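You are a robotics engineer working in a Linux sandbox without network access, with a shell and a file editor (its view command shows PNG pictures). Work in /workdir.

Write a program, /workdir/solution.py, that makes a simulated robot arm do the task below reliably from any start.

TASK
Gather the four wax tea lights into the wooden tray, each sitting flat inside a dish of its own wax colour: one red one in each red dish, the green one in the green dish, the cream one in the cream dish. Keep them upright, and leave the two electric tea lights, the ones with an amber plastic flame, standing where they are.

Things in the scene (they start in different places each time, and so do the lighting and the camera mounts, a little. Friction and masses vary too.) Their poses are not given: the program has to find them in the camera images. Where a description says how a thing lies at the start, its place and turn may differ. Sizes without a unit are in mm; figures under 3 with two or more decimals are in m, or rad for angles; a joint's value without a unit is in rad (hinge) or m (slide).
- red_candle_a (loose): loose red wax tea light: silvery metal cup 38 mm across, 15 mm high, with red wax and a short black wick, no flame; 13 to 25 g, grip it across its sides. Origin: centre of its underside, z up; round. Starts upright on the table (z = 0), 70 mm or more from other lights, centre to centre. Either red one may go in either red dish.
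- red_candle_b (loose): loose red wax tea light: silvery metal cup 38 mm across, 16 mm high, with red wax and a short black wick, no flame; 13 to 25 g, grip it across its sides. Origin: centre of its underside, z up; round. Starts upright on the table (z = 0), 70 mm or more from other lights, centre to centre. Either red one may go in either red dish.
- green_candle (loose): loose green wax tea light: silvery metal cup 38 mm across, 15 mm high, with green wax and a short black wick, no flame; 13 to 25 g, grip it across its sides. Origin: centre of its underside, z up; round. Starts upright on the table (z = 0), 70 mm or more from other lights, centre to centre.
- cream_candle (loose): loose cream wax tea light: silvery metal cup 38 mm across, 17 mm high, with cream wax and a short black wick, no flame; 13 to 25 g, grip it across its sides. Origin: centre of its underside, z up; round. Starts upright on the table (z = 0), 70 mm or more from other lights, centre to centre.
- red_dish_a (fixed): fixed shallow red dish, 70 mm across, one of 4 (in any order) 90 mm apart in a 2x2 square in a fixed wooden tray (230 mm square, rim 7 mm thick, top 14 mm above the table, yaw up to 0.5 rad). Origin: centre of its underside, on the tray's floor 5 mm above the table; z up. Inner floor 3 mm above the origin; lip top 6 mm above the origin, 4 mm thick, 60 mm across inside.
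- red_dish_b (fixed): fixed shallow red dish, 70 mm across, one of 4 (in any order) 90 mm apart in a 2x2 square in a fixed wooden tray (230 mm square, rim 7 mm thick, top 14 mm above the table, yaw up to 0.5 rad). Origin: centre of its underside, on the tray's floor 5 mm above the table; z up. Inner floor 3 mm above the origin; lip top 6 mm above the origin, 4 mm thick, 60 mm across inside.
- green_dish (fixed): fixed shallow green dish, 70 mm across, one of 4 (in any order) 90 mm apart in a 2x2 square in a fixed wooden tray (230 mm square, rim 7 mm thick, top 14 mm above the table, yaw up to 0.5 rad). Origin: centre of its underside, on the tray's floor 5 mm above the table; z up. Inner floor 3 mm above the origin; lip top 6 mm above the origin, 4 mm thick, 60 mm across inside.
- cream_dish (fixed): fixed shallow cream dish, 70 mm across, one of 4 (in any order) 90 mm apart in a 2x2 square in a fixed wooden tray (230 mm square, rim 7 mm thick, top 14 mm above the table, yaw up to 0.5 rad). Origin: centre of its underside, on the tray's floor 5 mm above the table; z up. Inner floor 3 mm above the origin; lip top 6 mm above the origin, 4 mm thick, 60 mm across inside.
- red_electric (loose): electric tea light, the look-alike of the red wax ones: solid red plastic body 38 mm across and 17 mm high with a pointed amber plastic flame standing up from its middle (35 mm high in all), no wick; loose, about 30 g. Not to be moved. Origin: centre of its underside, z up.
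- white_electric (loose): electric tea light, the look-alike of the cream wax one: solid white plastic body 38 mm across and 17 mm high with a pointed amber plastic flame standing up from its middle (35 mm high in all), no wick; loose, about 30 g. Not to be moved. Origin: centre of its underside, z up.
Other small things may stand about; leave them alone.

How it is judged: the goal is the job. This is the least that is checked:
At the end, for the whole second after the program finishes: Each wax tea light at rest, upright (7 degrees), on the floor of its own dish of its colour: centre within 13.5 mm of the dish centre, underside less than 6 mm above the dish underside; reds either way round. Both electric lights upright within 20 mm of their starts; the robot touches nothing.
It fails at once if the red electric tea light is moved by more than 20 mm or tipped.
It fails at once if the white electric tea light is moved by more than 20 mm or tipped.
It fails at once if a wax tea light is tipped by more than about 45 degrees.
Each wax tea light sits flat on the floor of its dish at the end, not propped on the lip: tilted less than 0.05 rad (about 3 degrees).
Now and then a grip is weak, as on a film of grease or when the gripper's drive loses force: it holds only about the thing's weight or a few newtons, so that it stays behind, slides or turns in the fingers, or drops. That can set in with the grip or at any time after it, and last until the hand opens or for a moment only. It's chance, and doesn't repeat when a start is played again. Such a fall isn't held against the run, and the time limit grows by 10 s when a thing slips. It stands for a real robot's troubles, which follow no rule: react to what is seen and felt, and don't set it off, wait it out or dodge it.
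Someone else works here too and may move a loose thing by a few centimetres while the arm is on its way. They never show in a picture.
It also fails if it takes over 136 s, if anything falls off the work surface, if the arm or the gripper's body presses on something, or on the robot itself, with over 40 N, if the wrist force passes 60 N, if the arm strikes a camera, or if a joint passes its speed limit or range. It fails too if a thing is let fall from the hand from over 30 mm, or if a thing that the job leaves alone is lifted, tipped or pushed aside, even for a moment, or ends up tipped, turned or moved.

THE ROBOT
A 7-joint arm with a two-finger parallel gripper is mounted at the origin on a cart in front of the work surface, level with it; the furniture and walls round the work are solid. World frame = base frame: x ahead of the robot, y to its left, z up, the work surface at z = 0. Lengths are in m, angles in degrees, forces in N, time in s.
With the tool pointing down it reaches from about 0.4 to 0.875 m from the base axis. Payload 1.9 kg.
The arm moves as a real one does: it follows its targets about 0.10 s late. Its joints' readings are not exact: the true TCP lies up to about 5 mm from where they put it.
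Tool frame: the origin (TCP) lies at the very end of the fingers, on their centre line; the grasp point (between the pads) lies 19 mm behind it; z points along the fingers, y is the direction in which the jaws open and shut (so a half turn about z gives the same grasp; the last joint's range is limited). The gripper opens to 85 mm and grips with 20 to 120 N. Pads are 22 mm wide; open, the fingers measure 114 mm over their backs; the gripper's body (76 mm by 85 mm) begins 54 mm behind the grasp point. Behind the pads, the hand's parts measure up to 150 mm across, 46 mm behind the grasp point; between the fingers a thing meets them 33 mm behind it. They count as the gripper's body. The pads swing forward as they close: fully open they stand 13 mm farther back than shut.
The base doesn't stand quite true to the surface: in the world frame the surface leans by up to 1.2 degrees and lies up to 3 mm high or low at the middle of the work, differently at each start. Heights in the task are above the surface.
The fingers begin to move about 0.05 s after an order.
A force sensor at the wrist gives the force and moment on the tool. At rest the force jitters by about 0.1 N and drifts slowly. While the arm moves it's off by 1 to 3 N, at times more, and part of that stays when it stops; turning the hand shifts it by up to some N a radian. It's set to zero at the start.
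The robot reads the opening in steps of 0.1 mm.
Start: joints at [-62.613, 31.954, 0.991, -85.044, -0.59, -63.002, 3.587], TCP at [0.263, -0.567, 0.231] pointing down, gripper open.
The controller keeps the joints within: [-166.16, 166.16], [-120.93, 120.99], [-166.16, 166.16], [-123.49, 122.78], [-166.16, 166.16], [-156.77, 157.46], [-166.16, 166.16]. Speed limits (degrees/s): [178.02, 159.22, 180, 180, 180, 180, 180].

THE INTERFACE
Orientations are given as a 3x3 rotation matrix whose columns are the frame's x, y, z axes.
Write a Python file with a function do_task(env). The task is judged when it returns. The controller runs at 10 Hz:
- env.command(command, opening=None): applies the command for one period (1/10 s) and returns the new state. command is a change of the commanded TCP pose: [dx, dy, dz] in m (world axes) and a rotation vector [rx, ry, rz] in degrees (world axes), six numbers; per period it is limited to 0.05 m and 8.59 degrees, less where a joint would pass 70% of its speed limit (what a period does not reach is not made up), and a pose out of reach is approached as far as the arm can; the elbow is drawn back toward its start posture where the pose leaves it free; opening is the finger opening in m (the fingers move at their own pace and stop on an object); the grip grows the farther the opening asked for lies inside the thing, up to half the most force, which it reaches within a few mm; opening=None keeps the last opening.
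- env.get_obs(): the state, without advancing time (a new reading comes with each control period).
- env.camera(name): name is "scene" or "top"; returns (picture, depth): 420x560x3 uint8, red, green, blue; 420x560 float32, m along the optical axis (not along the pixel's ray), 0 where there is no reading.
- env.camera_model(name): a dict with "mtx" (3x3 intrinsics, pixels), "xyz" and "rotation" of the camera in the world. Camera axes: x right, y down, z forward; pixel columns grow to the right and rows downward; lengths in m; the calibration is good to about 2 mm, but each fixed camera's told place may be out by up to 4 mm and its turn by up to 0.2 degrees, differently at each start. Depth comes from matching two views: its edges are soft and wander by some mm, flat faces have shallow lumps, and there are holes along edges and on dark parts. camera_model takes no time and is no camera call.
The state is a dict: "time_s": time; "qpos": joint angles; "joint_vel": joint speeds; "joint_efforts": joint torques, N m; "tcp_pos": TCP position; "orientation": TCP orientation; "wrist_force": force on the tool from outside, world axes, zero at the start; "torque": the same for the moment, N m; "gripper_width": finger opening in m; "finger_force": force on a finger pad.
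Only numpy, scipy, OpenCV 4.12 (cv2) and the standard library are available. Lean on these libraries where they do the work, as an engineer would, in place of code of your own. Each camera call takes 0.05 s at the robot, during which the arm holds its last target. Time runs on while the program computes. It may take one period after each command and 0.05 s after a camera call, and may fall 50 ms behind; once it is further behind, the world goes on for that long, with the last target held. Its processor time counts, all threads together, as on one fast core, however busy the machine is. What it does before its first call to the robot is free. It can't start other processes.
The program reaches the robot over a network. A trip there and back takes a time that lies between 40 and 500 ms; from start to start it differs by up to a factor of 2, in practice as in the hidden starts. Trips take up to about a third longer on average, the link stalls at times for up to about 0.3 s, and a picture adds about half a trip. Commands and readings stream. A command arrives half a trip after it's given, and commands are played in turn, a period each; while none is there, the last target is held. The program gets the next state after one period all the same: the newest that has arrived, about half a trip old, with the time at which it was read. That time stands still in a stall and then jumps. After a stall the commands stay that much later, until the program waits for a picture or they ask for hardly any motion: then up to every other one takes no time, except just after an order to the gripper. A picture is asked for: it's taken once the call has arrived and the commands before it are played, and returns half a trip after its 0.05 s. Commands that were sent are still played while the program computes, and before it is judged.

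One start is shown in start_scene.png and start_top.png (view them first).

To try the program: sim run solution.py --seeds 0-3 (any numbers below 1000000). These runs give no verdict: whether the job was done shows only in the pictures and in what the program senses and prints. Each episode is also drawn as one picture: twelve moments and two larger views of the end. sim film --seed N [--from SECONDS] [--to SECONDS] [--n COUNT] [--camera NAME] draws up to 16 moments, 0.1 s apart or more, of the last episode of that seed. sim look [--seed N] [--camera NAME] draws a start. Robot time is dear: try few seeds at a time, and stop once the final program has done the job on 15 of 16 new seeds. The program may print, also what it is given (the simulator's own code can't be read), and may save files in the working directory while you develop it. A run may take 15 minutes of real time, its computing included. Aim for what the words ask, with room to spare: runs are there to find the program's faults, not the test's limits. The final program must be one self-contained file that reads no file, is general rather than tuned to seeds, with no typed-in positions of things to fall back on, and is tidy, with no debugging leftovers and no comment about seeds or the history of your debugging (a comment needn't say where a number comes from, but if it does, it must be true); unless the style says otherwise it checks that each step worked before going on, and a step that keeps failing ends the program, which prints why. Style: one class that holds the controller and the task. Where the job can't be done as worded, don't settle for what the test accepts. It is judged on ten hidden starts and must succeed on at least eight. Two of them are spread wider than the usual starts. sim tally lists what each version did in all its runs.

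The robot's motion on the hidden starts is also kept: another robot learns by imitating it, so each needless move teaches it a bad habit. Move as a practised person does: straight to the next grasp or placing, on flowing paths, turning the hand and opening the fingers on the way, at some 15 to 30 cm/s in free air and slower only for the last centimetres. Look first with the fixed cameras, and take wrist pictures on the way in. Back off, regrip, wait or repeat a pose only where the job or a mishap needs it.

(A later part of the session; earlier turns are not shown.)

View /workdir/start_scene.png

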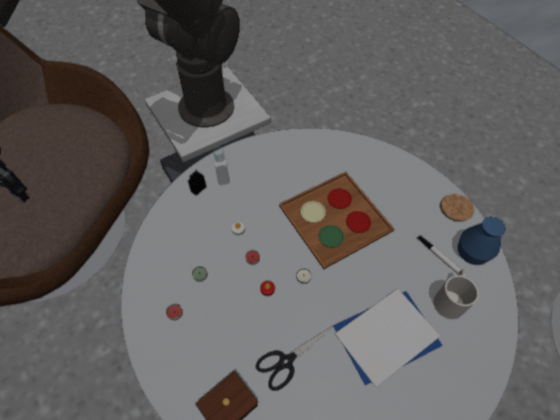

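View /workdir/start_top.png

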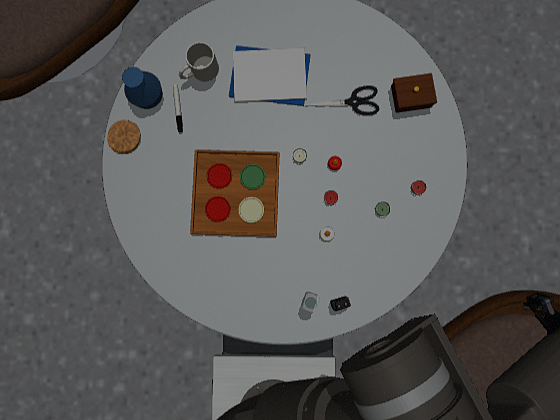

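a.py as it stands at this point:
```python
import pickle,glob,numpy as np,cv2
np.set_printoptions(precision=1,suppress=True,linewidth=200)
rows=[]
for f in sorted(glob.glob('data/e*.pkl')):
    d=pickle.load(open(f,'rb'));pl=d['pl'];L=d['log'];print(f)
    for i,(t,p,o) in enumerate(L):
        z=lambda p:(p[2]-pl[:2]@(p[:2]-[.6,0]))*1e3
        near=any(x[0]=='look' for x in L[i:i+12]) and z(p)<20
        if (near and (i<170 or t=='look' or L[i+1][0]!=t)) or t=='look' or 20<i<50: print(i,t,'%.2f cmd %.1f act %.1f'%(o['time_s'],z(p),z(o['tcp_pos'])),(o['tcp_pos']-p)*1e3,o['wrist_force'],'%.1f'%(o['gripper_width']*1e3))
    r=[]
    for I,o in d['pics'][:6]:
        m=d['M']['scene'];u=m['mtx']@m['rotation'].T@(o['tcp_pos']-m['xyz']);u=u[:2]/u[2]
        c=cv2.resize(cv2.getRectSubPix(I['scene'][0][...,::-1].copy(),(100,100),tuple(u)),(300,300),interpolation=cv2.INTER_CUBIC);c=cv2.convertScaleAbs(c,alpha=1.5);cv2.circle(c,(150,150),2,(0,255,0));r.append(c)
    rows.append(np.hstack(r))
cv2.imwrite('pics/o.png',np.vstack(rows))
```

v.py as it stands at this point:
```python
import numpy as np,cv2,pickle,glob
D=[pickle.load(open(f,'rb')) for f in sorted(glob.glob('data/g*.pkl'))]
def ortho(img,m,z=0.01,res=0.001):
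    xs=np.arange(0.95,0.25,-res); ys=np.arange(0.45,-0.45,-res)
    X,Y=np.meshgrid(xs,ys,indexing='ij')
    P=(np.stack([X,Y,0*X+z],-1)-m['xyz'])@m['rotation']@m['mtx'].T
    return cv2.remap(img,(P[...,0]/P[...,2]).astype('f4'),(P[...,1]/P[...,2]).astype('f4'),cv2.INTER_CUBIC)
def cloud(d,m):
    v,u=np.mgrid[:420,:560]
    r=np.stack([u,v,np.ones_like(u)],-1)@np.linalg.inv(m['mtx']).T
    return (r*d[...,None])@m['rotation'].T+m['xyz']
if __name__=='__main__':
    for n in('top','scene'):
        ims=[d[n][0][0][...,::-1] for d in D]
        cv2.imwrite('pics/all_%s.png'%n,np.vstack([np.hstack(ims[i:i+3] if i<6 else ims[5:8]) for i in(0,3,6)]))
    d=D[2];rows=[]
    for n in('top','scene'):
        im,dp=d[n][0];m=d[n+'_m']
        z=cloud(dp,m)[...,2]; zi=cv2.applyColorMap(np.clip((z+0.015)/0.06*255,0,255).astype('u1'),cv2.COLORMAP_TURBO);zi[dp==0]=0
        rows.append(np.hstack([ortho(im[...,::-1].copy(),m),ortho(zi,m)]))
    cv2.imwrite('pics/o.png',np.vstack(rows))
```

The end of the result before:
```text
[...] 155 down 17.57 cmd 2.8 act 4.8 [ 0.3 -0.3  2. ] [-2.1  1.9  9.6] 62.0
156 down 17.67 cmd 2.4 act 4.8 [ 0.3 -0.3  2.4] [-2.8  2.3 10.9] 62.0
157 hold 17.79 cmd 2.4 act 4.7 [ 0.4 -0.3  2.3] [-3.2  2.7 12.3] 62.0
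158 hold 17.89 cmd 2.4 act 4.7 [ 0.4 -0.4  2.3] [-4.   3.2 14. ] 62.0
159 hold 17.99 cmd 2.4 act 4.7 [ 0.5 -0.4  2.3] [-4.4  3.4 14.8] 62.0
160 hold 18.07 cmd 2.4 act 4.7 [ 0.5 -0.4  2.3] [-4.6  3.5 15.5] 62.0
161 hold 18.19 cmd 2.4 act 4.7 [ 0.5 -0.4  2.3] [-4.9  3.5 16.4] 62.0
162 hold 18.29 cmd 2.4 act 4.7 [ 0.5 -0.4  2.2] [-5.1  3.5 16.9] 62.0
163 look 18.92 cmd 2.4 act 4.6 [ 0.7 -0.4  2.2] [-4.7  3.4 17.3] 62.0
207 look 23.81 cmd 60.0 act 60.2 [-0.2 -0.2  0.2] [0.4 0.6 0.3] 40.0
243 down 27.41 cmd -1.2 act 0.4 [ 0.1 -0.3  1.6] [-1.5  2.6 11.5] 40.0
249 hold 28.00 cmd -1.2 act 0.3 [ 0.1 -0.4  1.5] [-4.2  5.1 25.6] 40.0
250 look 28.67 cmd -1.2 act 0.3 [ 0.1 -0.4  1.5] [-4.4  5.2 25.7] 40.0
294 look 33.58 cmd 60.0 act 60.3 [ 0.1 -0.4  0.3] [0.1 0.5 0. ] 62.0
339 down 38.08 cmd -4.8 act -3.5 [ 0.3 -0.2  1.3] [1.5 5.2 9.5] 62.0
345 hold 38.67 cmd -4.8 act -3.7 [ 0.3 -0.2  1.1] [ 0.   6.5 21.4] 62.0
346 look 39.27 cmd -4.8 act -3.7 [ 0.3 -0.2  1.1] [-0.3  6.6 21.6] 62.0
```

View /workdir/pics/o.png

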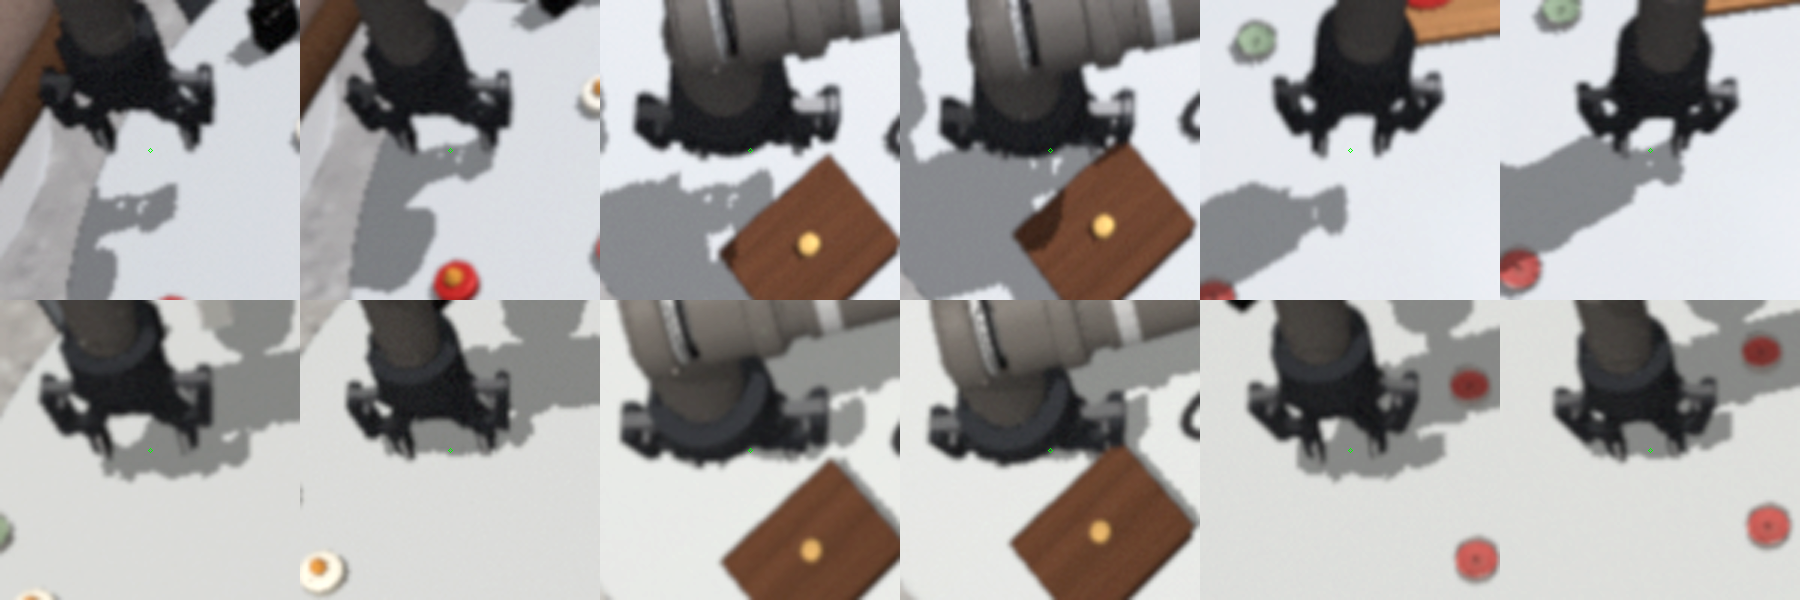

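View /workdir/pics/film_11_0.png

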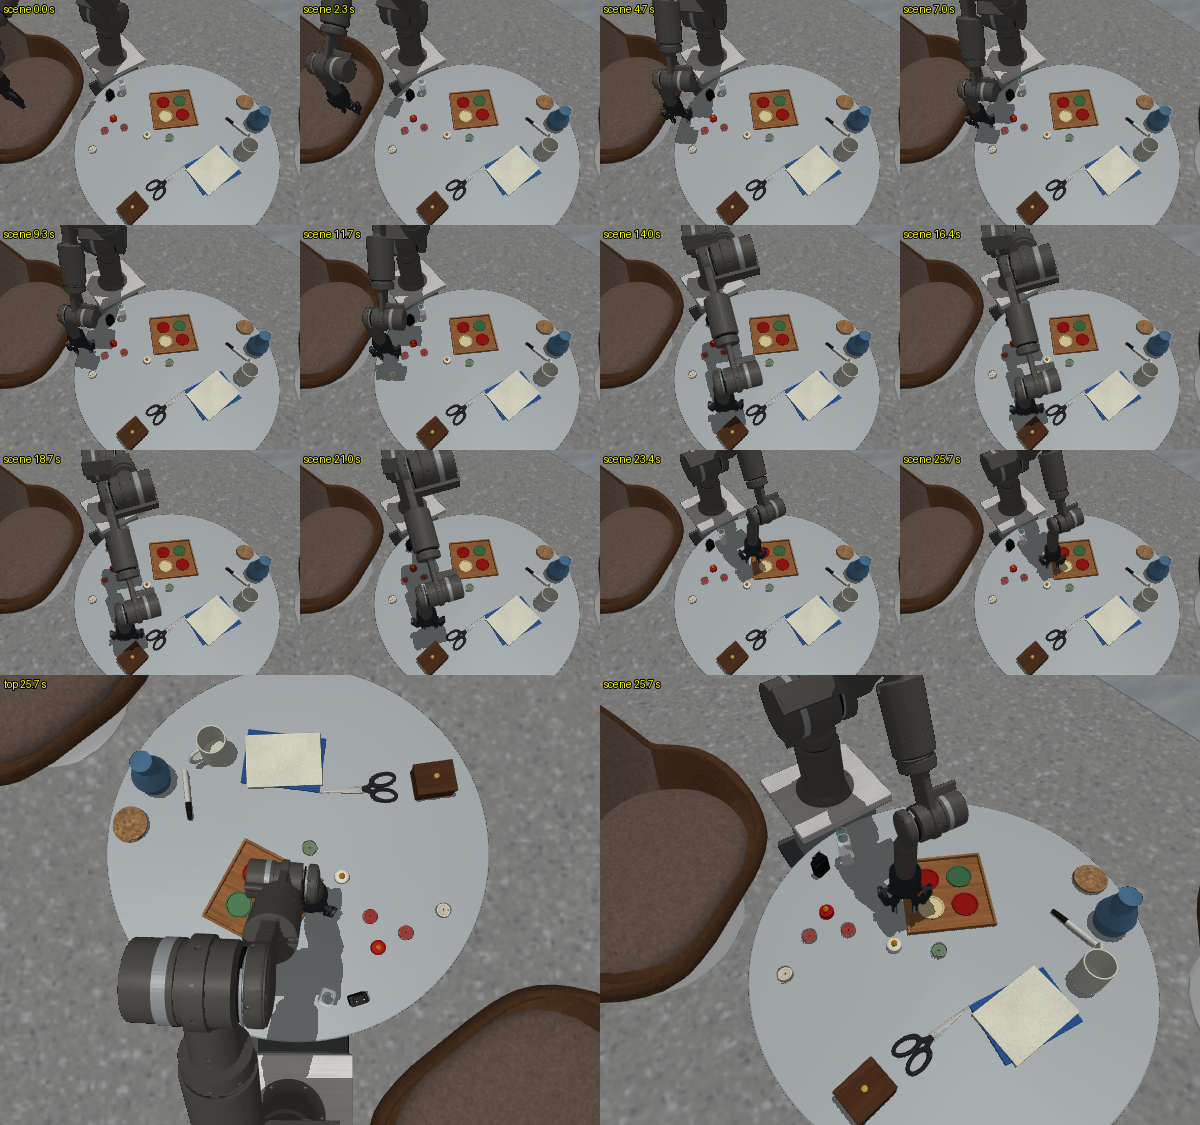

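```bash
cd /workdir; cat > solution.py <<'E'
"""Put four wax tea lights into the dishes of their colour; leave the electric ones.

Positions are (x, y, h): world x and y, and the height above the leaning table, in m.
Angles are in rad. The yaw is the heading of the tool's x axis; the jaws lie across it.
"""
from collections import deque
from types import SimpleNamespace

import cv2
import numpy as np
from scipy import ndimage
from scipy.optimize import linear_sum_assignment
from scipy.spatial.transform import Rotation

# Things
WANTED = {"red": 2, "green": 1, "cream": 1}
LIGHT_RADIUS = 0.019
LIGHT_TOP = 0.017
WAX_LEVEL = 0.012            # height at which a light's coloured disc is seen
FLAME_TOP = 0.035
TRAY_HALF, RIM_WIDTH, RIM_TOP, TRAY_FLOOR = 0.115, 0.007, 0.014, 0.005
DISH_PITCH, DISH_RADIUS, DISH_INNER = 0.090, 0.035, 0.030
DISH_FLOOR, LIP_TOP = 0.008, 0.011
SEATED = 0.009               # a light meets the lip at 11 mm off centre

# Plan view of the work area
WORK_MIDDLE = np.array([0.6, 0.0])
MAP_CORNER, MAP_CELL, MAP_SHAPE = np.array([0.2, -0.56]), 0.002, (360, 560)

# Hand
OPEN, RELEASE, SQUEEZE = 0.068, 0.052, 0.034
HELD_WIDTH = (0.036, 0.043)
GRIP_FORCE = 8.0
GRIP_HEIGHT = 0.0045         # fingertips above a held light's underside: clear of a lip
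YAWS = np.radians(np.arange(-95, 85, 5))     # keeps the last joint within its range
REACH = (0.40, 0.86)
# Spheres that cover the hand and wrist: along the jaws, above the TCP, radius
HAND_SPHERES = np.array([
    [-0.040, 0.015, 0.016], [0.040, 0.015, 0.016], [-0.048, 0.045, 0.022],
    [0.048, 0.045, 0.022], [-0.055, 0.080, 0.026], [0.055, 0.080, 0.026],
    [0, 0.105, 0.048], [0, 0.155, 0.048], [0, 0.220, 0.050], [0, 0.340, 0.100]])

# Motion
PERIOD = 0.1
SPEED, ACCEL, TURN_RATE = 0.28, 0.8, np.radians(60)
CREEP = 0.006                # contacts are stiff and are felt some tenths of a second late
TOUCH_FORCE, BUMP_FORCE = 4.0, 12.0
HOVER = 0.055
HEADROOM = 0.018
HEIGHT_DOUBT = 0.008         # of the table, until it has been touched
MAX_TRIES = 5


class TeaLightSorter:
    """Finds the lights and dishes, drives the arm and checks the result."""

    def __init__(self, env):
        self.env = env
        self.obs = env.get_obs()
        self.target = np.array(self.obs["tcp_pos"], float)
        self.rotation = Rotation.from_matrix(self.obs["orientation"])
        self.yaw = np.arctan2(self.obs["orientation"][1][0], self.obs["orientation"][0][0])
        self.forces = deque([self.obs["wrist_force"]], maxlen=7)
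        self.cameras = {name: SimpleNamespace(name=name, shift=np.zeros(2), empty_tray=0.0,
                                              **env.camera_model(name))
                        for name in ("top", "scene")}
        self.slope = np.zeros(2)
        self.table_level = 0.0
        self.table_touched = False
        self.tray = None
        self.clutter = np.zeros((0, 3))
        self.dishes, self.lights = [], []

    # ------------------------------------------------------------------ task

    def run(self):
        self.survey()
        while True:
            todo = [c for c in self.candles() if not self.seated(c)]
            if not todo:
                if self.inspect():
                    print("All four wax tea lights sit in their dishes.")
                    return
                continue
            candle = min(todo, key=lambda c: (self.free_dish(c) is None, -c.tries,
                                              np.linalg.norm(c.xy - self.here[:2])))
            candle.tries += 1
            if candle.tries > MAX_TRIES:
                raise RuntimeError(f"the {candle.kind} light is not in its dish "
                                   f"after {MAX_TRIES} tries")
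            self.approach(candle)
            if self.seated(candle):
                continue
            dish = self.free_dish(candle)
            if dish is None:
                raise RuntimeError(f"no {candle.kind} dish is free")
            if self.pick(candle):
                self.place(candle, dish)

    def candles(self):
        return [light for light in self.lights if light.kind in WANTED]

    def seated(self, candle):
        return any(d.kind == candle.kind and np.linalg.norm(d.xy - candle.xy) < SEATED
                   for d in self.dishes)

    def free_dish(self, candle):
        """The nearest dish of the candle's colour with no other light in the way."""
        others = [light.xy for light in self.lights if light is not candle]
        free = [d for d in self.dishes if d.kind == candle.kind
                and np.linalg.norm(others - d.xy, axis=1).min() > 0.05]
        return min(free, key=lambda d: np.linalg.norm(d.xy - candle.xy), default=None)

    def approach(self, candle):
        """Bring the open hand next to the candle and confirm where it stands now."""
        for _ in range(MAX_TRIES):
            expected = candle.xy
            yaw = self.grasp_yaw(candle)
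            self.travel(self.viewpoint([expected], yaw, HOVER, onward=expected), yaw, OPEN)
            if not self.look([candle]):
                self.search([candle])
            elif self.seated(candle) or np.linalg.norm(candle.xy - expected) < 0.045:
                return
        raise RuntimeError(f"the {candle.kind} light keeps moving")

    def pick(self, candle):
        """Grip the candle across its sides. False if the hand does not hold it."""
        yaw = self.grasp_yaw(candle)
        grip = self.tip_height(candle) - self.pad_setback(2 * LIGHT_RADIUS)
        if self.table_touched:
            arrived = self.travel([*candle.xy, grip], yaw, exempt=candle)
        else:
            arrived = self.touch_table(candle, yaw)
            if arrived:
                self.follow([self.here, [*candle.xy, grip]], yaw)
        if not arrived:
            print(f"The fingers met something on the way to the {candle.kind} light.")
            self.back_off()
            return False
        self.wait(lambda: self.obs["finger_force"] > GRIP_FORCE or self.hand_empty(), 1.5, SQUEEZE)
        if (self.obs["finger_force"] > GRIP_FORCE
                and HELD_WIDTH[0] < self.obs["gripper_width"] < HELD_WIDTH[1]):
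            return True
        print(f"No firm grip on the {candle.kind} light.")
        self.let_go()
        return False

    def touch_table(self, candle, yaw):
        """End the first descent on the table: the cameras give its height too coarsely."""
        level = -self.pad_setback(OPEN)
        if not self.travel([*candle.xy, level + HEIGHT_DOUBT], yaw, exempt=candle, end_speed=CREEP):
            return False
        contact = self.feel_down(level - HEIGHT_DOUBT - 0.002)
        if contact is None:
            raise RuntimeError("the table is not where the cameras put it")
        self.table_level += contact - level
        self.table_touched = True
        return True

    def place(self, candle, dish):
        """Carry the held candle to the dish, set it down by feel and let go."""
        low, high = self.support(candle.xy)
        level = self.here[2] - (low + high) / 2 + DISH_FLOOR
        doubt = 0.004 + (high - low) / 2
        arrived = self.travel([*dish.xy, level + doubt], self.yaw, exempt=candle,
                              end_speed=CREEP, abort=self.hand_empty)
        if self.hand_empty():
            print(f"The {candle.kind} light slipped out of the hand.")
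            candle.xy = self.slipped_at
            self.search([candle])
            return
        if arrived:
            self.feel_down(level - doubt)
        elif self.sensed[2] > level + 0.02:
            raise RuntimeError(f"the hand met something while carrying the {candle.kind} light")
        candle.xy = self.here[:2]
        self.let_go()

    def let_go(self):
        if not self.wait(lambda: self.obs["gripper_width"] > RELEASE - 0.008, 2.0, RELEASE):
            raise RuntimeError("the fingers do not open")

    def inspect(self):
        """Withdraw the hand and check that every candle is seen in its dish."""
        candles = self.candles()
        self.travel(self.viewpoint([c.xy for c in candles], self.yaw, 0.09), self.yaw)
        if not self.look(candles):
            self.search(candles)
        return all(self.seated(c) for c in candles)

    def search(self, candles):
        """Clear the view more and more widely until the candles are found again."""
        unseen = list(candles)
        for margin, height in ((0.06, 0.07), (0.11, 0.13), (0.18, 0.20)):
            spot = self.viewpoint([c.xy for c in unseen], self.yaw, height, margin)
            self.travel(spot, self.yaw, OPEN)
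            for name in ("scene", "top"):
                self.look(unseen, name, roam=0.4)
                unseen = [c for c in unseen if not c.seen]
                if not unseen:
                    return
        raise RuntimeError(f"the {unseen[0].kind} light is nowhere to be seen upright")

    # -------------------------------------------------------------- planning

    @staticmethod
    def pad_setback(opening):
        """How far the fingertips stand behind the TCP; they swing on a circle."""
        link, stagger = 0.057, 0.006
        return np.sqrt(link**2 - stagger**2) - np.sqrt(link**2 - (opening / 2 - stagger)**2)

    def tray_height(self, xy):
        """Height of the tray and its dishes at the given points; 0 beside the tray."""
        edge = np.abs((xy - self.tray.xy) @ self.tray.axes).max(axis=-1)
        radius = np.min([np.linalg.norm(xy - d.xy, axis=-1) for d in self.dishes], axis=0)
        return np.select([edge > TRAY_HALF, edge > TRAY_HALF - RIM_WIDTH,
                          radius > DISH_RADIUS, radius > DISH_INNER],
                         [0.0, RIM_TOP, TRAY_FLOOR, LIP_TOP], DISH_FLOOR)

    def support(self, xy):
        """Lowest and highest ground under a light standing at xy."""
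        under = self.tray_height(xy + np.vstack([self.circle(r) for r in (0.005, 0.011, 0.017)]))
        return under.min(), under.max()

    def tip_height(self, candle):
        low, high = self.support(candle.xy)
        return max((low + high) / 2 + GRIP_HEIGHT, LIP_TOP + 0.002 if low > 0 else 0.0)

    def obstacles(self, exempt):
        """Points (x, y, h) on top of everything but the exempt light."""
        points = [self.clutter]
        for light in self.lights:
            if light is not exempt:
                outline = light.xy + self.circle(LIGHT_RADIUS)
                top = self.support(light.xy)[1] + LIGHT_TOP
                points.append(np.c_[outline, np.full(len(outline), top)])
                if light.kind == "electric":
                    points.append([[*light.xy, FLAME_TOP]])
        return np.vstack(points)

    def grasp_yaw(self, candle):
        """The yaw that leaves room round the open hand, with little turning."""
        points = self.obstacles(candle) - [*candle.xy, self.tip_height(candle)]
        points = points[(np.hypot(*points[:, :2].T) < 0.13) & (points[:, 2] > -0.001)]
        x, y, h = points.T[:, :, None]
        across = np.abs(x * np.cos(YAWS) + y * np.sin(YAWS))
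        along = np.abs(x * np.sin(YAWS) - y * np.cos(YAWS))
        half_across = np.interp(h, [0.03, 0.045, 0.06, 0.07], [0.012, 0.02, 0.02, 0.043])
        half_along = np.interp(h, [0.025, 0.055], [OPEN / 2 + 0.0145, 0.075])
        outside = np.array([across - half_across, along - half_along])
        gap = np.linalg.norm(np.maximum(outside, 0), axis=0) + np.minimum(outside.max(axis=0), 0)
        room = gap.min(axis=0, initial=0.022)
        view = self.cameras["scene"].xyz[:2] - candle.xy
        hiding = np.abs(np.sin(YAWS - np.arctan2(view[1], view[0])))
        return YAWS[np.argmin(np.abs(YAWS - self.yaw) + 0.9 * hiding**2 - 200 * room)]

    def viewpoint(self, spots, yaw, height, margin=0.03, onward=None):
        """The hand position with least detour that leaves the spots in the scene camera's view."""
        grid = np.mgrid[-0.3:0.301:0.01, -0.3:0.301:0.01].reshape(2, -1).T + np.mean(spots, axis=0)
        radius = np.linalg.norm(grid, axis=1)
        grid = grid[(radius > REACH[0]) & (radius < REACH[1])]
        jaws = np.array([np.sin(yaw), -np.cos(yaw), 0.0])
        spheres = (np.c_[grid, np.full(len(grid), height)][:, None]
                   + HAND_SPHERES[:, :1] * jaws + HAND_SPHERES[:, 1:2] * [0, 0, 1])
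        hidden = np.zeros(len(grid))
        for spot in spots:
            start = np.array([*spot, WAX_LEVEL])
            ray = self.cameras["scene"].xyz - start
            miss = np.linalg.norm(np.cross(spheres - start, ray / np.linalg.norm(ray)), axis=-1)
            hidden = np.maximum(hidden, (HAND_SPHERES[:, 2] + margin - miss).max(axis=1))
        cost = np.linalg.norm(grid - self.here[:2], axis=1) + 50 * hidden
        if onward is not None:
            cost += 2 * np.linalg.norm(grid - onward, axis=1)
        best = grid[np.argmin(cost)]
        return np.array([*best, max(height, self.safe_height(best, best, None))])

    def safe_height(self, start, end, exempt):
        """The TCP height at which the hand passes over all between two places."""
        points = self.obstacles(exempt)
        way = end - start
        share = np.clip((points[:, :2] - start) @ way / max(way @ way, 1e-9), 0, 1)
        aside = np.linalg.norm(points[:, :2] - start - share[:, None] * way, axis=1)
        underside = np.interp(aside, [0.055, 0.06, 0.09, 0.1], [0.0, 0.03, 0.055, 0.3])
        return (points[:, 2] - underside).max(initial=0.0) + HEADROOM

    # ---------------------------------------------------------------- motion

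    def table_z(self, xy):
        return self.slope @ (xy - WORK_MIDDLE) + self.table_level

    @property
    def here(self):
        """The commanded TCP position."""
        return self.target - [0, 0, self.table_z(self.target[:2])]

    @property
    def sensed(self):
        """The TCP position that the robot last reported."""
        position = np.asarray(self.obs["tcp_pos"])
        return position - [0, 0, self.table_z(position[:2])]

    def hand_empty(self):
        return self.obs["gripper_width"] < HELD_WIDTH[0]

    def step(self, position, rotation=None, opening=None):
        """Command one period of motion."""
        target = np.asarray(position) + [0, 0, self.table_z(position[:2])]
        rotation = self.rotation if rotation is None else rotation
        turn = (rotation * self.rotation.inv()).as_rotvec(degrees=True)
        if not self.hand_empty():
            self.slipped_at = self.sensed[:2]
        self.obs = self.env.command(np.r_[target - self.target, turn], opening)
        self.target, self.rotation = target, rotation
        self.forces.append(self.obs["wrist_force"])

    def wait(self, done, seconds, opening):
        """Order the fingers and hold still until done() or the time is up."""
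        for _ in range(round(seconds / PERIOD)):
            self.step(self.here, opening=opening)
            opening = None
            if done():
                return True
        return False

    def travel(self, goal, yaw, opening=None, exempt=None, **options):
        """Move in one arc: up from the start, over what lies between, down onto the goal."""
        start, goal = self.here, np.asarray(goal, float)
        way = goal[:2] - start[:2]
        length = np.linalg.norm(way)
        cruise = max(self.safe_height(start[:2], goal[:2], exempt), 0.04, min(start[2], goal[2]))
        bend = np.r_[way / max(length, 1e-9) * min(0.06, length / 2), 0.0]
        up, down = np.r_[start[:2], max(cruise, start[2])], np.r_[goal[:2], max(cruise, goal[2])]
        if start[2] > cruise - 0.005:
            leave = [start]
            bend = np.r_[way / max(length, 1e-9) * min(0.06, length), 0.0]
        else:
            leave = self.corner(start, up, up + bend)
        arrive = [goal] if goal[2] > cruise - 0.005 else self.corner(down - bend, down, goal)
        return self.follow(np.vstack([leave, arrive]), yaw, opening, **options)

    @staticmethod
    def corner(start, tip, end):
        t = np.linspace(0, 1, 30)[:, None]
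        return (1 - t)**2 * start + 2 * t * (1 - t) * tip + t**2 * end

    @staticmethod
    def schedule(points, end_speed, least_time):
        """Positions along a polyline, one per period, within the speed and acceleration limits."""
        knots = np.r_[0, np.cumsum(np.linalg.norm(np.diff(points, axis=0), axis=1) + 1e-9)]
        s = np.linspace(0, knots[-1], 200)
        path = np.column_stack([np.interp(s, knots, axis) for axis in points.T])
        curvature = np.linalg.norm(ndimage.gaussian_filter1d(
            np.gradient(np.gradient(path, s, axis=0), s, axis=0), 2, axis=0), axis=1)
        limit = np.minimum(SPEED**2, ACCEL / (curvature + 1e-9))
        limit[0], limit[-1] = 0.0, end_speed**2
        braking = 0.6 * ACCEL
        ahead = s[:, None] - s
        speed = np.sqrt((limit + 2 * np.maximum(ACCEL * ahead, -braking * ahead)).min(axis=1))
        time = np.r_[0, np.cumsum(2 * np.diff(s) / (speed[1:] + speed[:-1]))]
        count = int(np.ceil(max(time[-1], least_time) / PERIOD))
        moments = np.linspace(0, time[-1], count + 1)[1:]
        return np.column_stack([np.interp(moments, time, axis) for axis in path.T])

    def follow(self, points, yaw, opening=None, end_speed=0.0, abort=lambda: False):
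        """Follow a path, turning and setting the fingers on the way. False if cut short."""
        lean = Rotation.from_rotvec([self.slope[1], -self.slope[0], 0.0])
        first = self.rotation
        turn = (lean * Rotation.from_euler("xz", [np.pi, yaw]) * first.inv()).as_rotvec()
        path = self.schedule(np.asarray(points, float), end_speed, np.linalg.norm(turn) / TURN_RATE / 0.6)
        rest = np.median(self.forces, axis=0)
        load = np.linalg.norm(self.obs["wrist_force"] - rest)
        first_yaw, leaving = self.yaw, 8
        for i, position in enumerate(path):
            share = (i + 1) / len(path)
            early = 0.15 if path[0, 2] < 0.035 else 0.0
            late = 0.7 if path[-1, 2] < 0.035 else 1.0
            turned = 0.5 - 0.5 * np.cos(np.pi * np.clip((share - early) / (late - early), 0, 1))
            stride = position - self.here
            self.step(position, Rotation.from_rotvec(turn * turned) * first,
                      opening if i == len(path) // 2 else None)
            self.yaw = first_yaw + (yaw - first_yaw) * turned
            load = np.linalg.norm(self.obs["wrist_force"] - rest)
            if i >= leaving and load > BUMP_FORCE:
                self.step(self.sensed + [0, 0, 0.001])
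                return False
            if abort():
                for fade in (0.6, 0.3):
                    self.step(self.here + fade * stride * [1, 1, stride[2] > 0])
                return False
        return True

    def feel_down(self, lowest):
        """Creep down to a touch and take the load off. Returns the height of the touch."""
        rest = np.median(self.forces, axis=0)[2]
        stamp = None
        for _ in range(80):
            if self.obs["wrist_force"][2] - rest > TOUCH_FORCE:
                contact = self.sensed[2]
                self.step([*self.here[:2], contact])
                return contact
            if self.sensed[2] < lowest:
                break
            link_alive, stamp = self.obs["time_s"] != stamp, self.obs["time_s"]
            self.step(self.here - [0, 0, CREEP * PERIOD * link_alive])
        return None

    def back_off(self):
        self.follow([self.here, [*self.here[:2], max(HOVER, self.here[2] + 0.02)]], self.yaw)

    # ------------------------------------------------------------ perception

    def survey(self):
        """Find the table, tray, lights and clutter, and agree the two cameras on one frame."""
        cameras = list(self.cameras.values())
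        shots = [self.env.camera(c.name) for c in cameras]
        for camera, (_, depth) in zip(cameras, shots):
            camera.plane = self.fit_table(self.cloud(camera, depth), depth)
        self.slope = np.mean([c.plane[:2] for c in cameras], axis=0)
        views = [self.view(c, *shot) for c, shot in zip(cameras, shots)]

        self.find_tray(views[0])
        centres = np.array([[self.fit_disc(v, d.xy, LIP_TOP - 0.002, DISH_RADIUS, 0.016)[0]
                             for d in self.dishes] for v in views])
        for camera, own in zip(cameras, centres):
            camera.shift = (centres.mean(axis=0) - own).mean(axis=0)
        self.tray.xy = centres.mean(axis=(0, 1))
        for dish, xy in zip(self.dishes, centres.mean(axis=0)):
            dish.xy = xy
        cells = MAP_CORNER + np.indices(MAP_SHAPE).transpose(1, 2, 0) * MAP_CELL
        near_tray = np.abs((cells - self.tray.xy) @ self.tray.axes).max(axis=-1) < TRAY_HALF + 0.006
        for view in views:
            view.camera.empty_tray = self.relief(view) * near_tray

        found = [self.find_lights(v) for v in views]
        for light in found[0]:
            twins = [t for t in found[1] if np.linalg.norm(t.xy - light.xy) < 0.01]
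            if twins:
                light.xy = (light.xy + twins[0].xy) / 2
                light.score += twins[0].score
                found[1] = [t for t in found[1] if t is not twins[0]]
                if twins[0].kind == "electric":
                    light.kind = "electric"
        ranked = sorted(found[0] + found[1], key=lambda light: -light.score)
        for kind, count in {**WANTED, "electric": 2}.items():
            best = [light for light in ranked if light.kind == kind][:count]
            if len(best) < WANTED.get(kind, 0):
                raise RuntimeError(f"found {len(best)} of {count} {kind} wax lights")
            self.lights += best
        self.map_clutter(views[0], cells)

    def look(self, needed, name="scene", roam=0.08):
        """Update the lights from a new picture. True if all the needed ones are in it."""
        camera = self.cameras[name]
        found = self.find_lights(self.view(camera, *self.env.camera(name)))
        cost = np.ones((len(self.lights), len(found)))
        for i, light in enumerate(self.lights):
            light.seen = False
            limit = roam if any(light is n for n in needed) else 0.06
            for j, other in enumerate(found):
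                distance = np.linalg.norm(other.xy - light.xy)
                claimed = any(rival is not light and np.linalg.norm(other.xy - rival.xy) < 0.01
                              for rival in self.lights)
                if other.kind == light.kind and distance < limit and not claimed:
                    cost[i, j] = distance
        for i, j in zip(*linear_sum_assignment(cost)):
            if cost[i, j] < 1:
                self.lights[i].seen = True
                if cost[i, j] > 0.003:
                    self.lights[i].xy = found[j].xy
        return all(light.seen for light in needed)

    @staticmethod
    def cloud(camera, depth):
        """The world point of every pixel."""
        row, column = np.indices(depth.shape, dtype=np.float32)
        unproject = np.c_[camera.rotation @ np.linalg.inv(camera.mtx), camera.xyz]
        return cv2.transform(np.dstack([column * depth, row * depth, depth]), unproject)

    @staticmethod
    def fit_table(cloud, depth):
        """Slopes and level of the table as one camera's depth has it."""
        points = cloud[::3, ::3][depth[::3, ::3] > 0].astype(float)
        points[:, :2] -= WORK_MIDDLE
        points = points[(np.abs(points[:, 2]) < 0.035) & (np.hypot(*points[:, :2].T) < 0.4)]
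        design = np.c_[points[:, :2], np.ones(len(points))]
        inliers = np.ones(len(points), bool)
        for tolerance in (0.01, 0.006, 0.004, 0.004, 0.004, 0.004):
            plane = np.linalg.lstsq(design[inliers], points[inliers, 2], rcond=None)[0]
            inliers = np.abs(points[:, 2] - design @ plane) < tolerance
        return plane

    def view(self, camera, picture, depth):
        """A picture with each pixel's height above the table and the table's colour."""
        cloud = self.cloud(camera, depth)
        above = np.r_[-camera.plane[:2], 1.0, camera.plane[:2] @ WORK_MIDDLE - camera.plane[2]]
        valid = (depth > 0).astype(np.float32)
        height = cv2.blur(cv2.transform(cloud, above[None]) * valid, (3, 3))
        height /= np.maximum(cv2.blur(valid, (3, 3)), 1e-3)
        table = (depth > 0) & (np.abs(height) < 0.003)
        white = np.median(picture[::4, ::4][table[::4, ::4]], axis=0)
        return SimpleNamespace(camera=camera, height=height, cloud=cloud, table=table, valid=valid,
                               picture=picture * (1 / white).astype(np.float32))

    def rectify(self, camera, image, height, corner, cell, shape):
        """Resample an image on a level above the table: rows along x, columns along y."""
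        z = self.slope @ (corner - WORK_MIDDLE) + height
        origin = np.r_[corner - camera.shift, z] - camera.xyz
        grid = np.column_stack([[0, cell, cell * self.slope[1]], [cell, 0, cell * self.slope[0]], origin])
        return cv2.warpPerspective(image, camera.mtx @ camera.rotation.T @ grid, shape[::-1],
                                   flags=cv2.INTER_LINEAR | cv2.WARP_INVERSE_MAP)

    def patch(self, camera, image, xy, height, half):
        """A square plan view round xy, 1 mm to the pixel."""
        n = round(half * 1000)
        return self.rectify(camera, image, height, xy - n / 1000, 0.001, (2 * n + 1, 2 * n + 1))

    def relief(self, view):
        return self.rectify(view.camera, view.height, WAX_LEVEL, MAP_CORNER, MAP_CELL, MAP_SHAPE)

    @staticmethod
    def circle(radius, count=16):
        angle = np.linspace(0, 2 * np.pi, count, endpoint=False)
        return radius * np.c_[np.cos(angle), np.sin(angle)]

    @staticmethod
    def ring(inner, outer, cell, half=None):
        """A kernel that averages between two radii."""
        n = round((half or outer) / cell)
        radius = np.hypot(*np.mgrid[-n:n + 1, -n:n + 1]) * cell
        mask = ((radius >= inner) & (radius <= outer)).astype(np.float32)
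        return mask / mask.sum()

    @staticmethod
    def tint(colour):
        """Shares of red, green and blue; a third each for the table."""
        return colour / (np.sum(colour, axis=-1, keepdims=True) + 1e-6)

    def fit_disc(self, view, xy, height, radius, reach):
        """Centre, colour and sharpness of outline of a plain disc within reach of xy."""
        half = round(radius + 0.003, 3)
        patch = self.patch(view.camera, view.picture, xy, height, half + reach)
        n = len(patch) // 2
        distance = np.hypot(*np.mgrid[-n:n + 1, -n:n + 1]) / 1000
        colour = np.median(patch[(distance > 0.006) & (distance < radius - 0.006)], axis=0)
        unlike = np.linalg.norm(patch - colour, axis=2)
        contrast = np.percentile(unlike[np.abs(distance - radius - 0.001) < 0.005], 70) + 0.03
        outline = (self.ring(radius - 0.0005, radius + 0.0025, 0.001, half)
                   - self.ring(radius - 0.007, radius - 0.0025, 0.001, half))
        match = cv2.matchTemplate(np.minimum(unlike / contrast, 1).astype(np.float32),
                                  outline, cv2.TM_CCORR)
        peak = ndimage.center_of_mass(np.maximum(match - match.max() + 0.05, 0))
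        return xy + (np.array(peak) - len(match) // 2) / 1000, colour, match.max()

    def find_tray(self, view):
        """Locate the tray as the brown square of its size, and name its dishes by colour."""
        tint = self.tint(self.rectify(view.camera, view.picture, RIM_TOP, MAP_CORNER, MAP_CELL, MAP_SHAPE))
        brown = (tint[..., 0] - tint[..., 2] > 0.12) & (np.abs(self.relief(view) - 0.008) < 0.02)
        solid = ndimage.binary_fill_holes(cv2.morphologyEx(brown.astype(np.uint8), cv2.MORPH_CLOSE,
                                                           np.ones((3, 3))))
        solid = cv2.morphologyEx(solid.astype(np.uint8), cv2.MORPH_OPEN,
                                 cv2.getStructuringElement(cv2.MORPH_ELLIPSE, (31, 31)))
        boxes = [cv2.minAreaRect(c) for c in
                 cv2.findContours(solid, cv2.RETR_EXTERNAL, cv2.CHAIN_APPROX_NONE)[0]]
        boxes = [b for b in boxes if np.abs(np.array(b[1]) * MAP_CELL - 2 * TRAY_HALF).max() < 0.025]
        if not boxes:
            raise RuntimeError("the tray is not to be seen")
        centre, _, degrees = boxes[0]
        self.tray = SimpleNamespace(xy=MAP_CORNER + np.array(centre[::-1]) * MAP_CELL,
                                    axes=Rotation.from_euler("z", -degrees, True).as_matrix()[:2, :2])
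        for signs in ((1, 1), (1, -1), (-1, 1), (-1, -1)):
            guess = self.tray.xy + self.tray.axes @ signs * DISH_PITCH / 2
            xy, colour, _ = self.fit_disc(view, guess, LIP_TOP, DISH_RADIUS, 0.012)
            self.dishes.append(SimpleNamespace(xy=xy, tint=self.tint(colour)))
        self.dishes.sort(key=lambda d: d.tint[0] - d.tint[1])
        for dish, kind in zip(self.dishes, ("green", "cream", "red", "red")):
            dish.kind = kind

    def find_lights(self, view):
        """All upright tea lights in a view: round bumps in depth with a disc-shaped top."""
        camera = view.camera
        relief = np.clip(self.relief(view) - camera.empty_tray, -0.01, 0.04)
        top = cv2.filter2D(relief, -1, self.ring(0, 0.015, MAP_CELL))
        around = cv2.filter2D(np.minimum(relief, 0.012), -1, self.ring(0.025, 0.031, MAP_CELL))
        rise = top - around
        peaks = (rise == cv2.dilate(rise, np.ones((15, 15)))) & (rise > 0.004)
        lights = []
        for cell in np.argwhere(peaks & (top > 0.004) & (top < 0.03) & (around > -0.004)):
            inside, outside = (ndimage.map_coordinates(relief, (cell + self.circle(r) / MAP_CELL).T, order=1)
                               for r in (0.010, 0.027))
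            step = np.percentile(inside - outside, 35)
            if step < 0.003:
                continue
            xy = MAP_CORNER + cell * MAP_CELL
            base = np.mean(self.support(xy))
            xy = xy + (camera.xyz[:2] - xy) * base / camera.xyz[2]
            xy, colour, sharpness = self.fit_disc(view, xy, base + WAX_LEVEL, LIGHT_RADIUS - 0.0005, 0.007)
            middle = self.patch(camera, view.picture, xy, base + 0.024, 0.004).mean(axis=(0, 1))
            peak = self.patch(camera, view.height, xy, base + 0.024, 0.004).mean() - base
            red, green, blue = self.tint(colour)
            amber = self.tint(middle) @ [0, 1, -1] - (green - blue)
            if peak > 0.05:
                continue
            if amber > 0.04 and peak > 0.015:
                kind = "electric"
            elif sharpness < 0.3 or (peak > 0.018 and base == 0):
                continue
            elif red - green > 0.1:
                kind = "red"
            elif green - (red + blue) / 2 > 0.03 and green > red + 0.015:
                kind = "green"
            elif colour.mean() > 0.5:
                kind = "cream"
            else:
                continue
            lights.append(SimpleNamespace(xy=xy, kind=kind, score=sharpness * step, seen=True, tries=0))
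        return lights

    def map_clutter(self, view, cells):
        """Remember the tray and whatever else stands on the table, apart from the lights."""
        table = ndimage.binary_opening(view.table, iterations=2)
        outline = cv2.convexHull(view.cloud[table & (np.linalg.norm(
            view.cloud[..., :2] - WORK_MIDDLE, axis=-1) < 0.5)][::7, :2].copy())
        raised = (view.valid > 0) & (view.height < 0.25) & (cv2.medianBlur(view.height, 3) > 0.006)
        points = np.c_[view.cloud[raised][:, :2] + view.camera.shift, view.height[raised]][::2]
        keep = np.array([cv2.pointPolygonTest(outline, tuple(p), False) > 0 for p in points[:, :2]], bool)
        keep &= np.abs((points[:, :2] - self.tray.xy) @ self.tray.axes).max(axis=1) > TRAY_HALF + 0.008
        for light in self.lights:
            keep &= np.linalg.norm(points[:, :2] - light.xy, axis=1) > LIGHT_RADIUS + 0.012
        cells = cells[::2, ::2].reshape(-1, 2)
        tray = np.c_[cells, self.tray_height(cells)]
        self.clutter = np.vstack([points[keep], tray[tray[:, 2] > DISH_FLOOR]])


def do_task(env):
    cv2.setNumThreads(1)
    try:
        TeaLightSorter(env).run()
    except RuntimeError as reason:
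        print(f"Stopped: {reason}.")
E
cat > off.py <<'E'
import pickle,glob,time,numpy as np
from solution import *
np.set_printoptions(precision=1,suppress=True,linewidth=200)
class E:
    def __init__(s,d):s.d=d;s.k={'top':0,'scene':0}
    def get_obs(s):return s.d['obs']
    def camera_model(s,n):return s.d[n+'_m']
    def camera(s,n):s.k[n]+=1;return s.d[n][(s.k[n]-1)%2]
for f in sorted(glob.glob('data/g*.pkl')):
    e=E(pickle.load(open(f,'rb')));t=TeaLightSorter(e);t0=time.process_time();t.survey();t1=time.process_time()
    print(f,'%.2f'%(t1-t0),t.cameras['top'].shift*1e3,[(d.kind,((d.xy-t.tray.xy)@t.tray.axes*1e3).round(1).tolist()) for d in t.dishes],len(t.clutter))
    F={}
    for n in e.k:
        t0=time.process_time();F[n]=t.find_lights(t.view(t.cameras[n],*e.camera(n)));dt=time.process_time()-t0
    print('  n',[len(v) for v in F.values()],'%.3f'%dt)
    for l in t.lights:
        y=t.grasp_yaw(l)
        print('  ',l.kind,l.xy*1e3,*[min((o.xy-l.xy for o in F[n] if o.kind==l.kind),key=np.linalg.norm)*1e3 for n in F],'%.1f'%(l.score*1e3),round(np.degrees(y)),(t.viewpoint([l.xy],y,HOVER,onward=l.xy)-[*l.xy,0])*1e3)
E
OMP_NUM_THREADS=1 OPENBLAS_NUM_THREADS=1 python3 off.py
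```

```text
data/g0_398295.pkl 0.14 [ 3.1 -3. ] [('green', [44.9, -44.9]), ('cream', [-45.2, -44.7]), ('red', [45.0, 44.7]), ('red', [-44.7, 44.9])] 5514
  n [6, 6] 0.026
   red [504.5 -54.3] [ 0.4 -0.7] [-0.5  0.8] 10.8 -65 [10. 10. 55.]
   red [ 651.  -145.2] [ 0.1 -1.1] [-0.2  1.1] 6.5 -20 [-20.   0.  55.]
   green [ 397.  -377.3] [3.3 0.8] [-3.6  0.2] 6.4 -65 [-40. -50.  55.]
   cream [648.4 -21.2] [-0.7 -0.2] [0.6 0.3] 12.0 -65 [-10.  20.  55.]
   electric [ 486.9 -377.6] [ 0.5 -0.7] [-0.6  0.7] 18.8 -65 [-50. -40.  55.]
   electric [ 716.  -123.7] [ 0.9 -1.1] [-0.7  1.1] 18.7 -20 [-30. -10.  55.]
data/g1_349099.pkl 0.13 [ 0.8 -0.7] [('green', [-45.1, -44.8]), ('cream', [-44.3, 44.6]), ('red', [44.3, -44.7]), ('red', [45.1, 44.9])] 5148
  n [6, 6] 0.031
   red [590.5 -18. ] [-0.1 -1.1] [-0.2  1.2] 9.1 -65 [-10.  10.  55.]
   red [ 579.4 -321. ] [ 0.3 -1.4] [-0.2  1.6] 7.8 -10 [-30. -10.  55.]
   green [ 516.4 -245.5] [ 2.6 -2.4] [-2.3  1.4] 7.3 -40 [-20.  10.  55.]
   cream [ 615.3 -206.9] [-0.7 -1.3] [0.7 1.3] 14.1 -65 [-20.  20.  55.]
   electric [ 520.8 -379.5] [ 0.6 -2. ] [-0.5  1.9] 20.1 -5 [-20. -10.  55.]
   electric [ 436.  -258.9] [ 0.4 -3. ] [-0.1  2.8] 16.7 -40 [-10.  10.  55.]
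data/g2_374300.pkl 0.13 [-5.9  2.8] [('green', [-45.8, 45.2]), ('cream', [45.4, -46.4]), ('red', [-45.0, -44.5]), ('red', [45.4, 45.6])] 5317
  n [7, 6] 0.028
   red [ 492.5 -202.7] [-0.4  0.7] [ 0.2 -0.8] 8.0 -40 [-10.  10.  55.]
   red [ 451.7 -293. ] [0.  1.2] [ 0.  -1.2] 7.7 -65 [-40. -60.  55.]
   green [672.5 -45. ] [ 1.2 -0.2] [-1.3  0.2] 7.5 -55 [-10.  10.  55.]
   cream [ 510.6 -391. ] [-1.   1.4] [ 1.  -1.4] 13.0 -65 [-60. -20.  55.]
   electric [ 596.1 -129.5] [-0.1 -0.2] [-2.9 -0.9] 21.2 -65 [-10.  20.  55.]
   electric [ 412.9 -221.9] [ 0.6 -0. ] [-0.6  0.1] 16.4 -40 [ 0. 10. 55.]
data/g3_355795.pkl 0.12 [-2.2  0.8] [('green', [-45.0, 45.1]), ('cream', [45.2, 44.7]), ('red', [-45.1, -44.9]), ('red', [44.9, -44.9])] 5194
  n [6, 5] 0.026
   red [ 553.6 -252.1] [-0.  -0.1] [-0.1  0.4] 8.5 -65 [-30.  20.  55.]
   red [ 648.9 -199. ] [-0.3 -1. ] [-0.   0.6] 7.2 -65 [-20.  20.  55.]
   green [467.3 -38.5] [0.6 1.3] [-1.5 -1.3] 6.2 -65 [ 0. 10. 55.]
   cream [ 444.3 -132. ] [-0.9 -0.6] [0.8 0.6] 10.1 -80 [-40. -70.  55.]
   electric [ 507.8 -385.2] [ 0.3 -2.1] [-0.9  2.6] 17.9 -65 [-60. -20.  55.]
   electric [ 411.4 -190.8] [-0. -0.] [  95.5 -191.8] 12.7 -80 [-40. -60.  55.]
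data/g4_379835.pkl 0.13 [-0.9  0.8] [('green', [-44.9, 45.1]), ('cream', [44.9, 45.0]), ('red', [45.8, -46.1]), ('red', [-45.9, -44.0])] 4993
  n [6, 6] 0.025
   red [680.  -31.7] [ 0.4 -0.3] [-0.5  0.4] 8.8 -65 [-10.  20.  55.]
   red [ 647.6 -143.7] [ 0.1 -0.7] [0.5 0.5] 7.2 -40 [-20.  10.  55.]
   green [ 568.4 -159.8] [ 2.7 -0.6] [-2.4  0.5] 7.0 30 [-20. -20.  55.]
   cream [ 542.8 -224.8] [-1.2 -0. ] [1.2 0. ] 12.8 -70 [-60. -30.  55.]
   electric [ 519.4 -391.4] [ 0.8 -0.8] [-0.8  1. ] 19.5 -65 [-60. -20.  55.]
   electric [497.8 -93.1] [ 0.3 -0.5] [-4.6  2.1] 12.1 -65 [ 0. 20. 55.]
data/g5_393602.pkl 0.13 [-1.8 -0.4] [('green', [-45.4, 45.0]), ('cream', [-45.0, -45.5]), ('red', [45.5, -45.0]), ('red', [44.9, 45.6])] 5443
  n [6, 6] 0.027
   red [ 493.6 -269. ] [-1.2  1.4] [ 1.3 -1.3] 9.6 -65 [-30.  20.  55.]
   red [628.2  -6.5] [-0.6 -0.4] [0.8 0.3] 6.5 -65 [-10.  20.  55.]
   green [ 546.1 -309.2] [1.3 1.3] [-1.5 -1.1] 7.5 -65 [-60. -20.  55.]
   cream [ 617.9 -208. ] [-2.4  1. ] [ 2.4 -1.1] 10.8 -65 [-30.  20.  55.]
   electric [ 572.1 -124.5] [ 0.1 -0.1] [0.1 0.1] 18.3 -65 [-10.  20.  55.]
   electric [ 456.8 -136.7] [-0.5  0.6] [-1.8  1.2] 12.4 -65 [ 0. 20. 55.]
data/g6_352166.pkl 0.13 [ 0.2 -0.6] [('green', [44.5, 45.1]), ('cream', [45.4, -44.8]), ('red', [-44.2, -45.1]), ('red', [-45.7, 44.8])] 4998
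  n [7, 5] 0.027
   red [ 675.1 -186. ] [-0.8 -0.4] [0.8 0.4] 8.6 -65 [-20.  20.  55.]
   red [ 658.9 -280.3] [-1.5  0.6] [ 1.1 -0.5] 6.7 -65 [-40.  20.  55.]
   green [ 503.6 -232.1] [-1.2 -1.1] [1.3 1. ] 7.4 -80 [-50. -50.  55.]
   cream [ 537.  -172.7] [-1.8  0.8] [ 1.8 -0.8] 11.9 -90 [-50. -50.  55.]
   electric [ 599.6 -119.6] [-0.2 -0.7] [0.1 0.7] 19.4 -10 [-20. -10.  55.]
   electric [ 498.3 -329.7] [-0.7  0.6] [101.4 210.7] 12.8 -65 [-50. -50.  55.]
data/g7_365382.pkl 0.13 [-2.7  0.6] [('green', [45.1, 45.6]), ('cream', [-45.0, 44.7]), ('red', [-45.6, -45.1]), ('red', [45.6, -45.2])] 5449
  n [6, 7] 0.028
   red [ 594.8 -117.6] [ 0.6 -1. ] [-0.6  1. ] 10.0 -65 [-10.  20.  55.]
   red [ 537.8 -300.6] [ 0.4 -0. ] [-0.4  0.1] 7.0 -65 [-60. -30.  55.]
   green [ 584.4 -408.6] [ 0.2 -0.2] [0.4 0.1] 7.2 -65 [-60.   0.  55.]
   cream [620.9 -31.4] [-0.9 -0. ] [0.8 0.1] 13.8 -65 [-10.  10.  55.]
   electric [ 482.9 -152.7] [ 1.  -1.6] [-0.9  1.6] 19.6 -65 [ 0. 20. 55.]
   electric [ 411.  -287.1] [ 1.4 -0.9] [ 71. 136.] 10.8 -65 [-40. -60.  55.]
```

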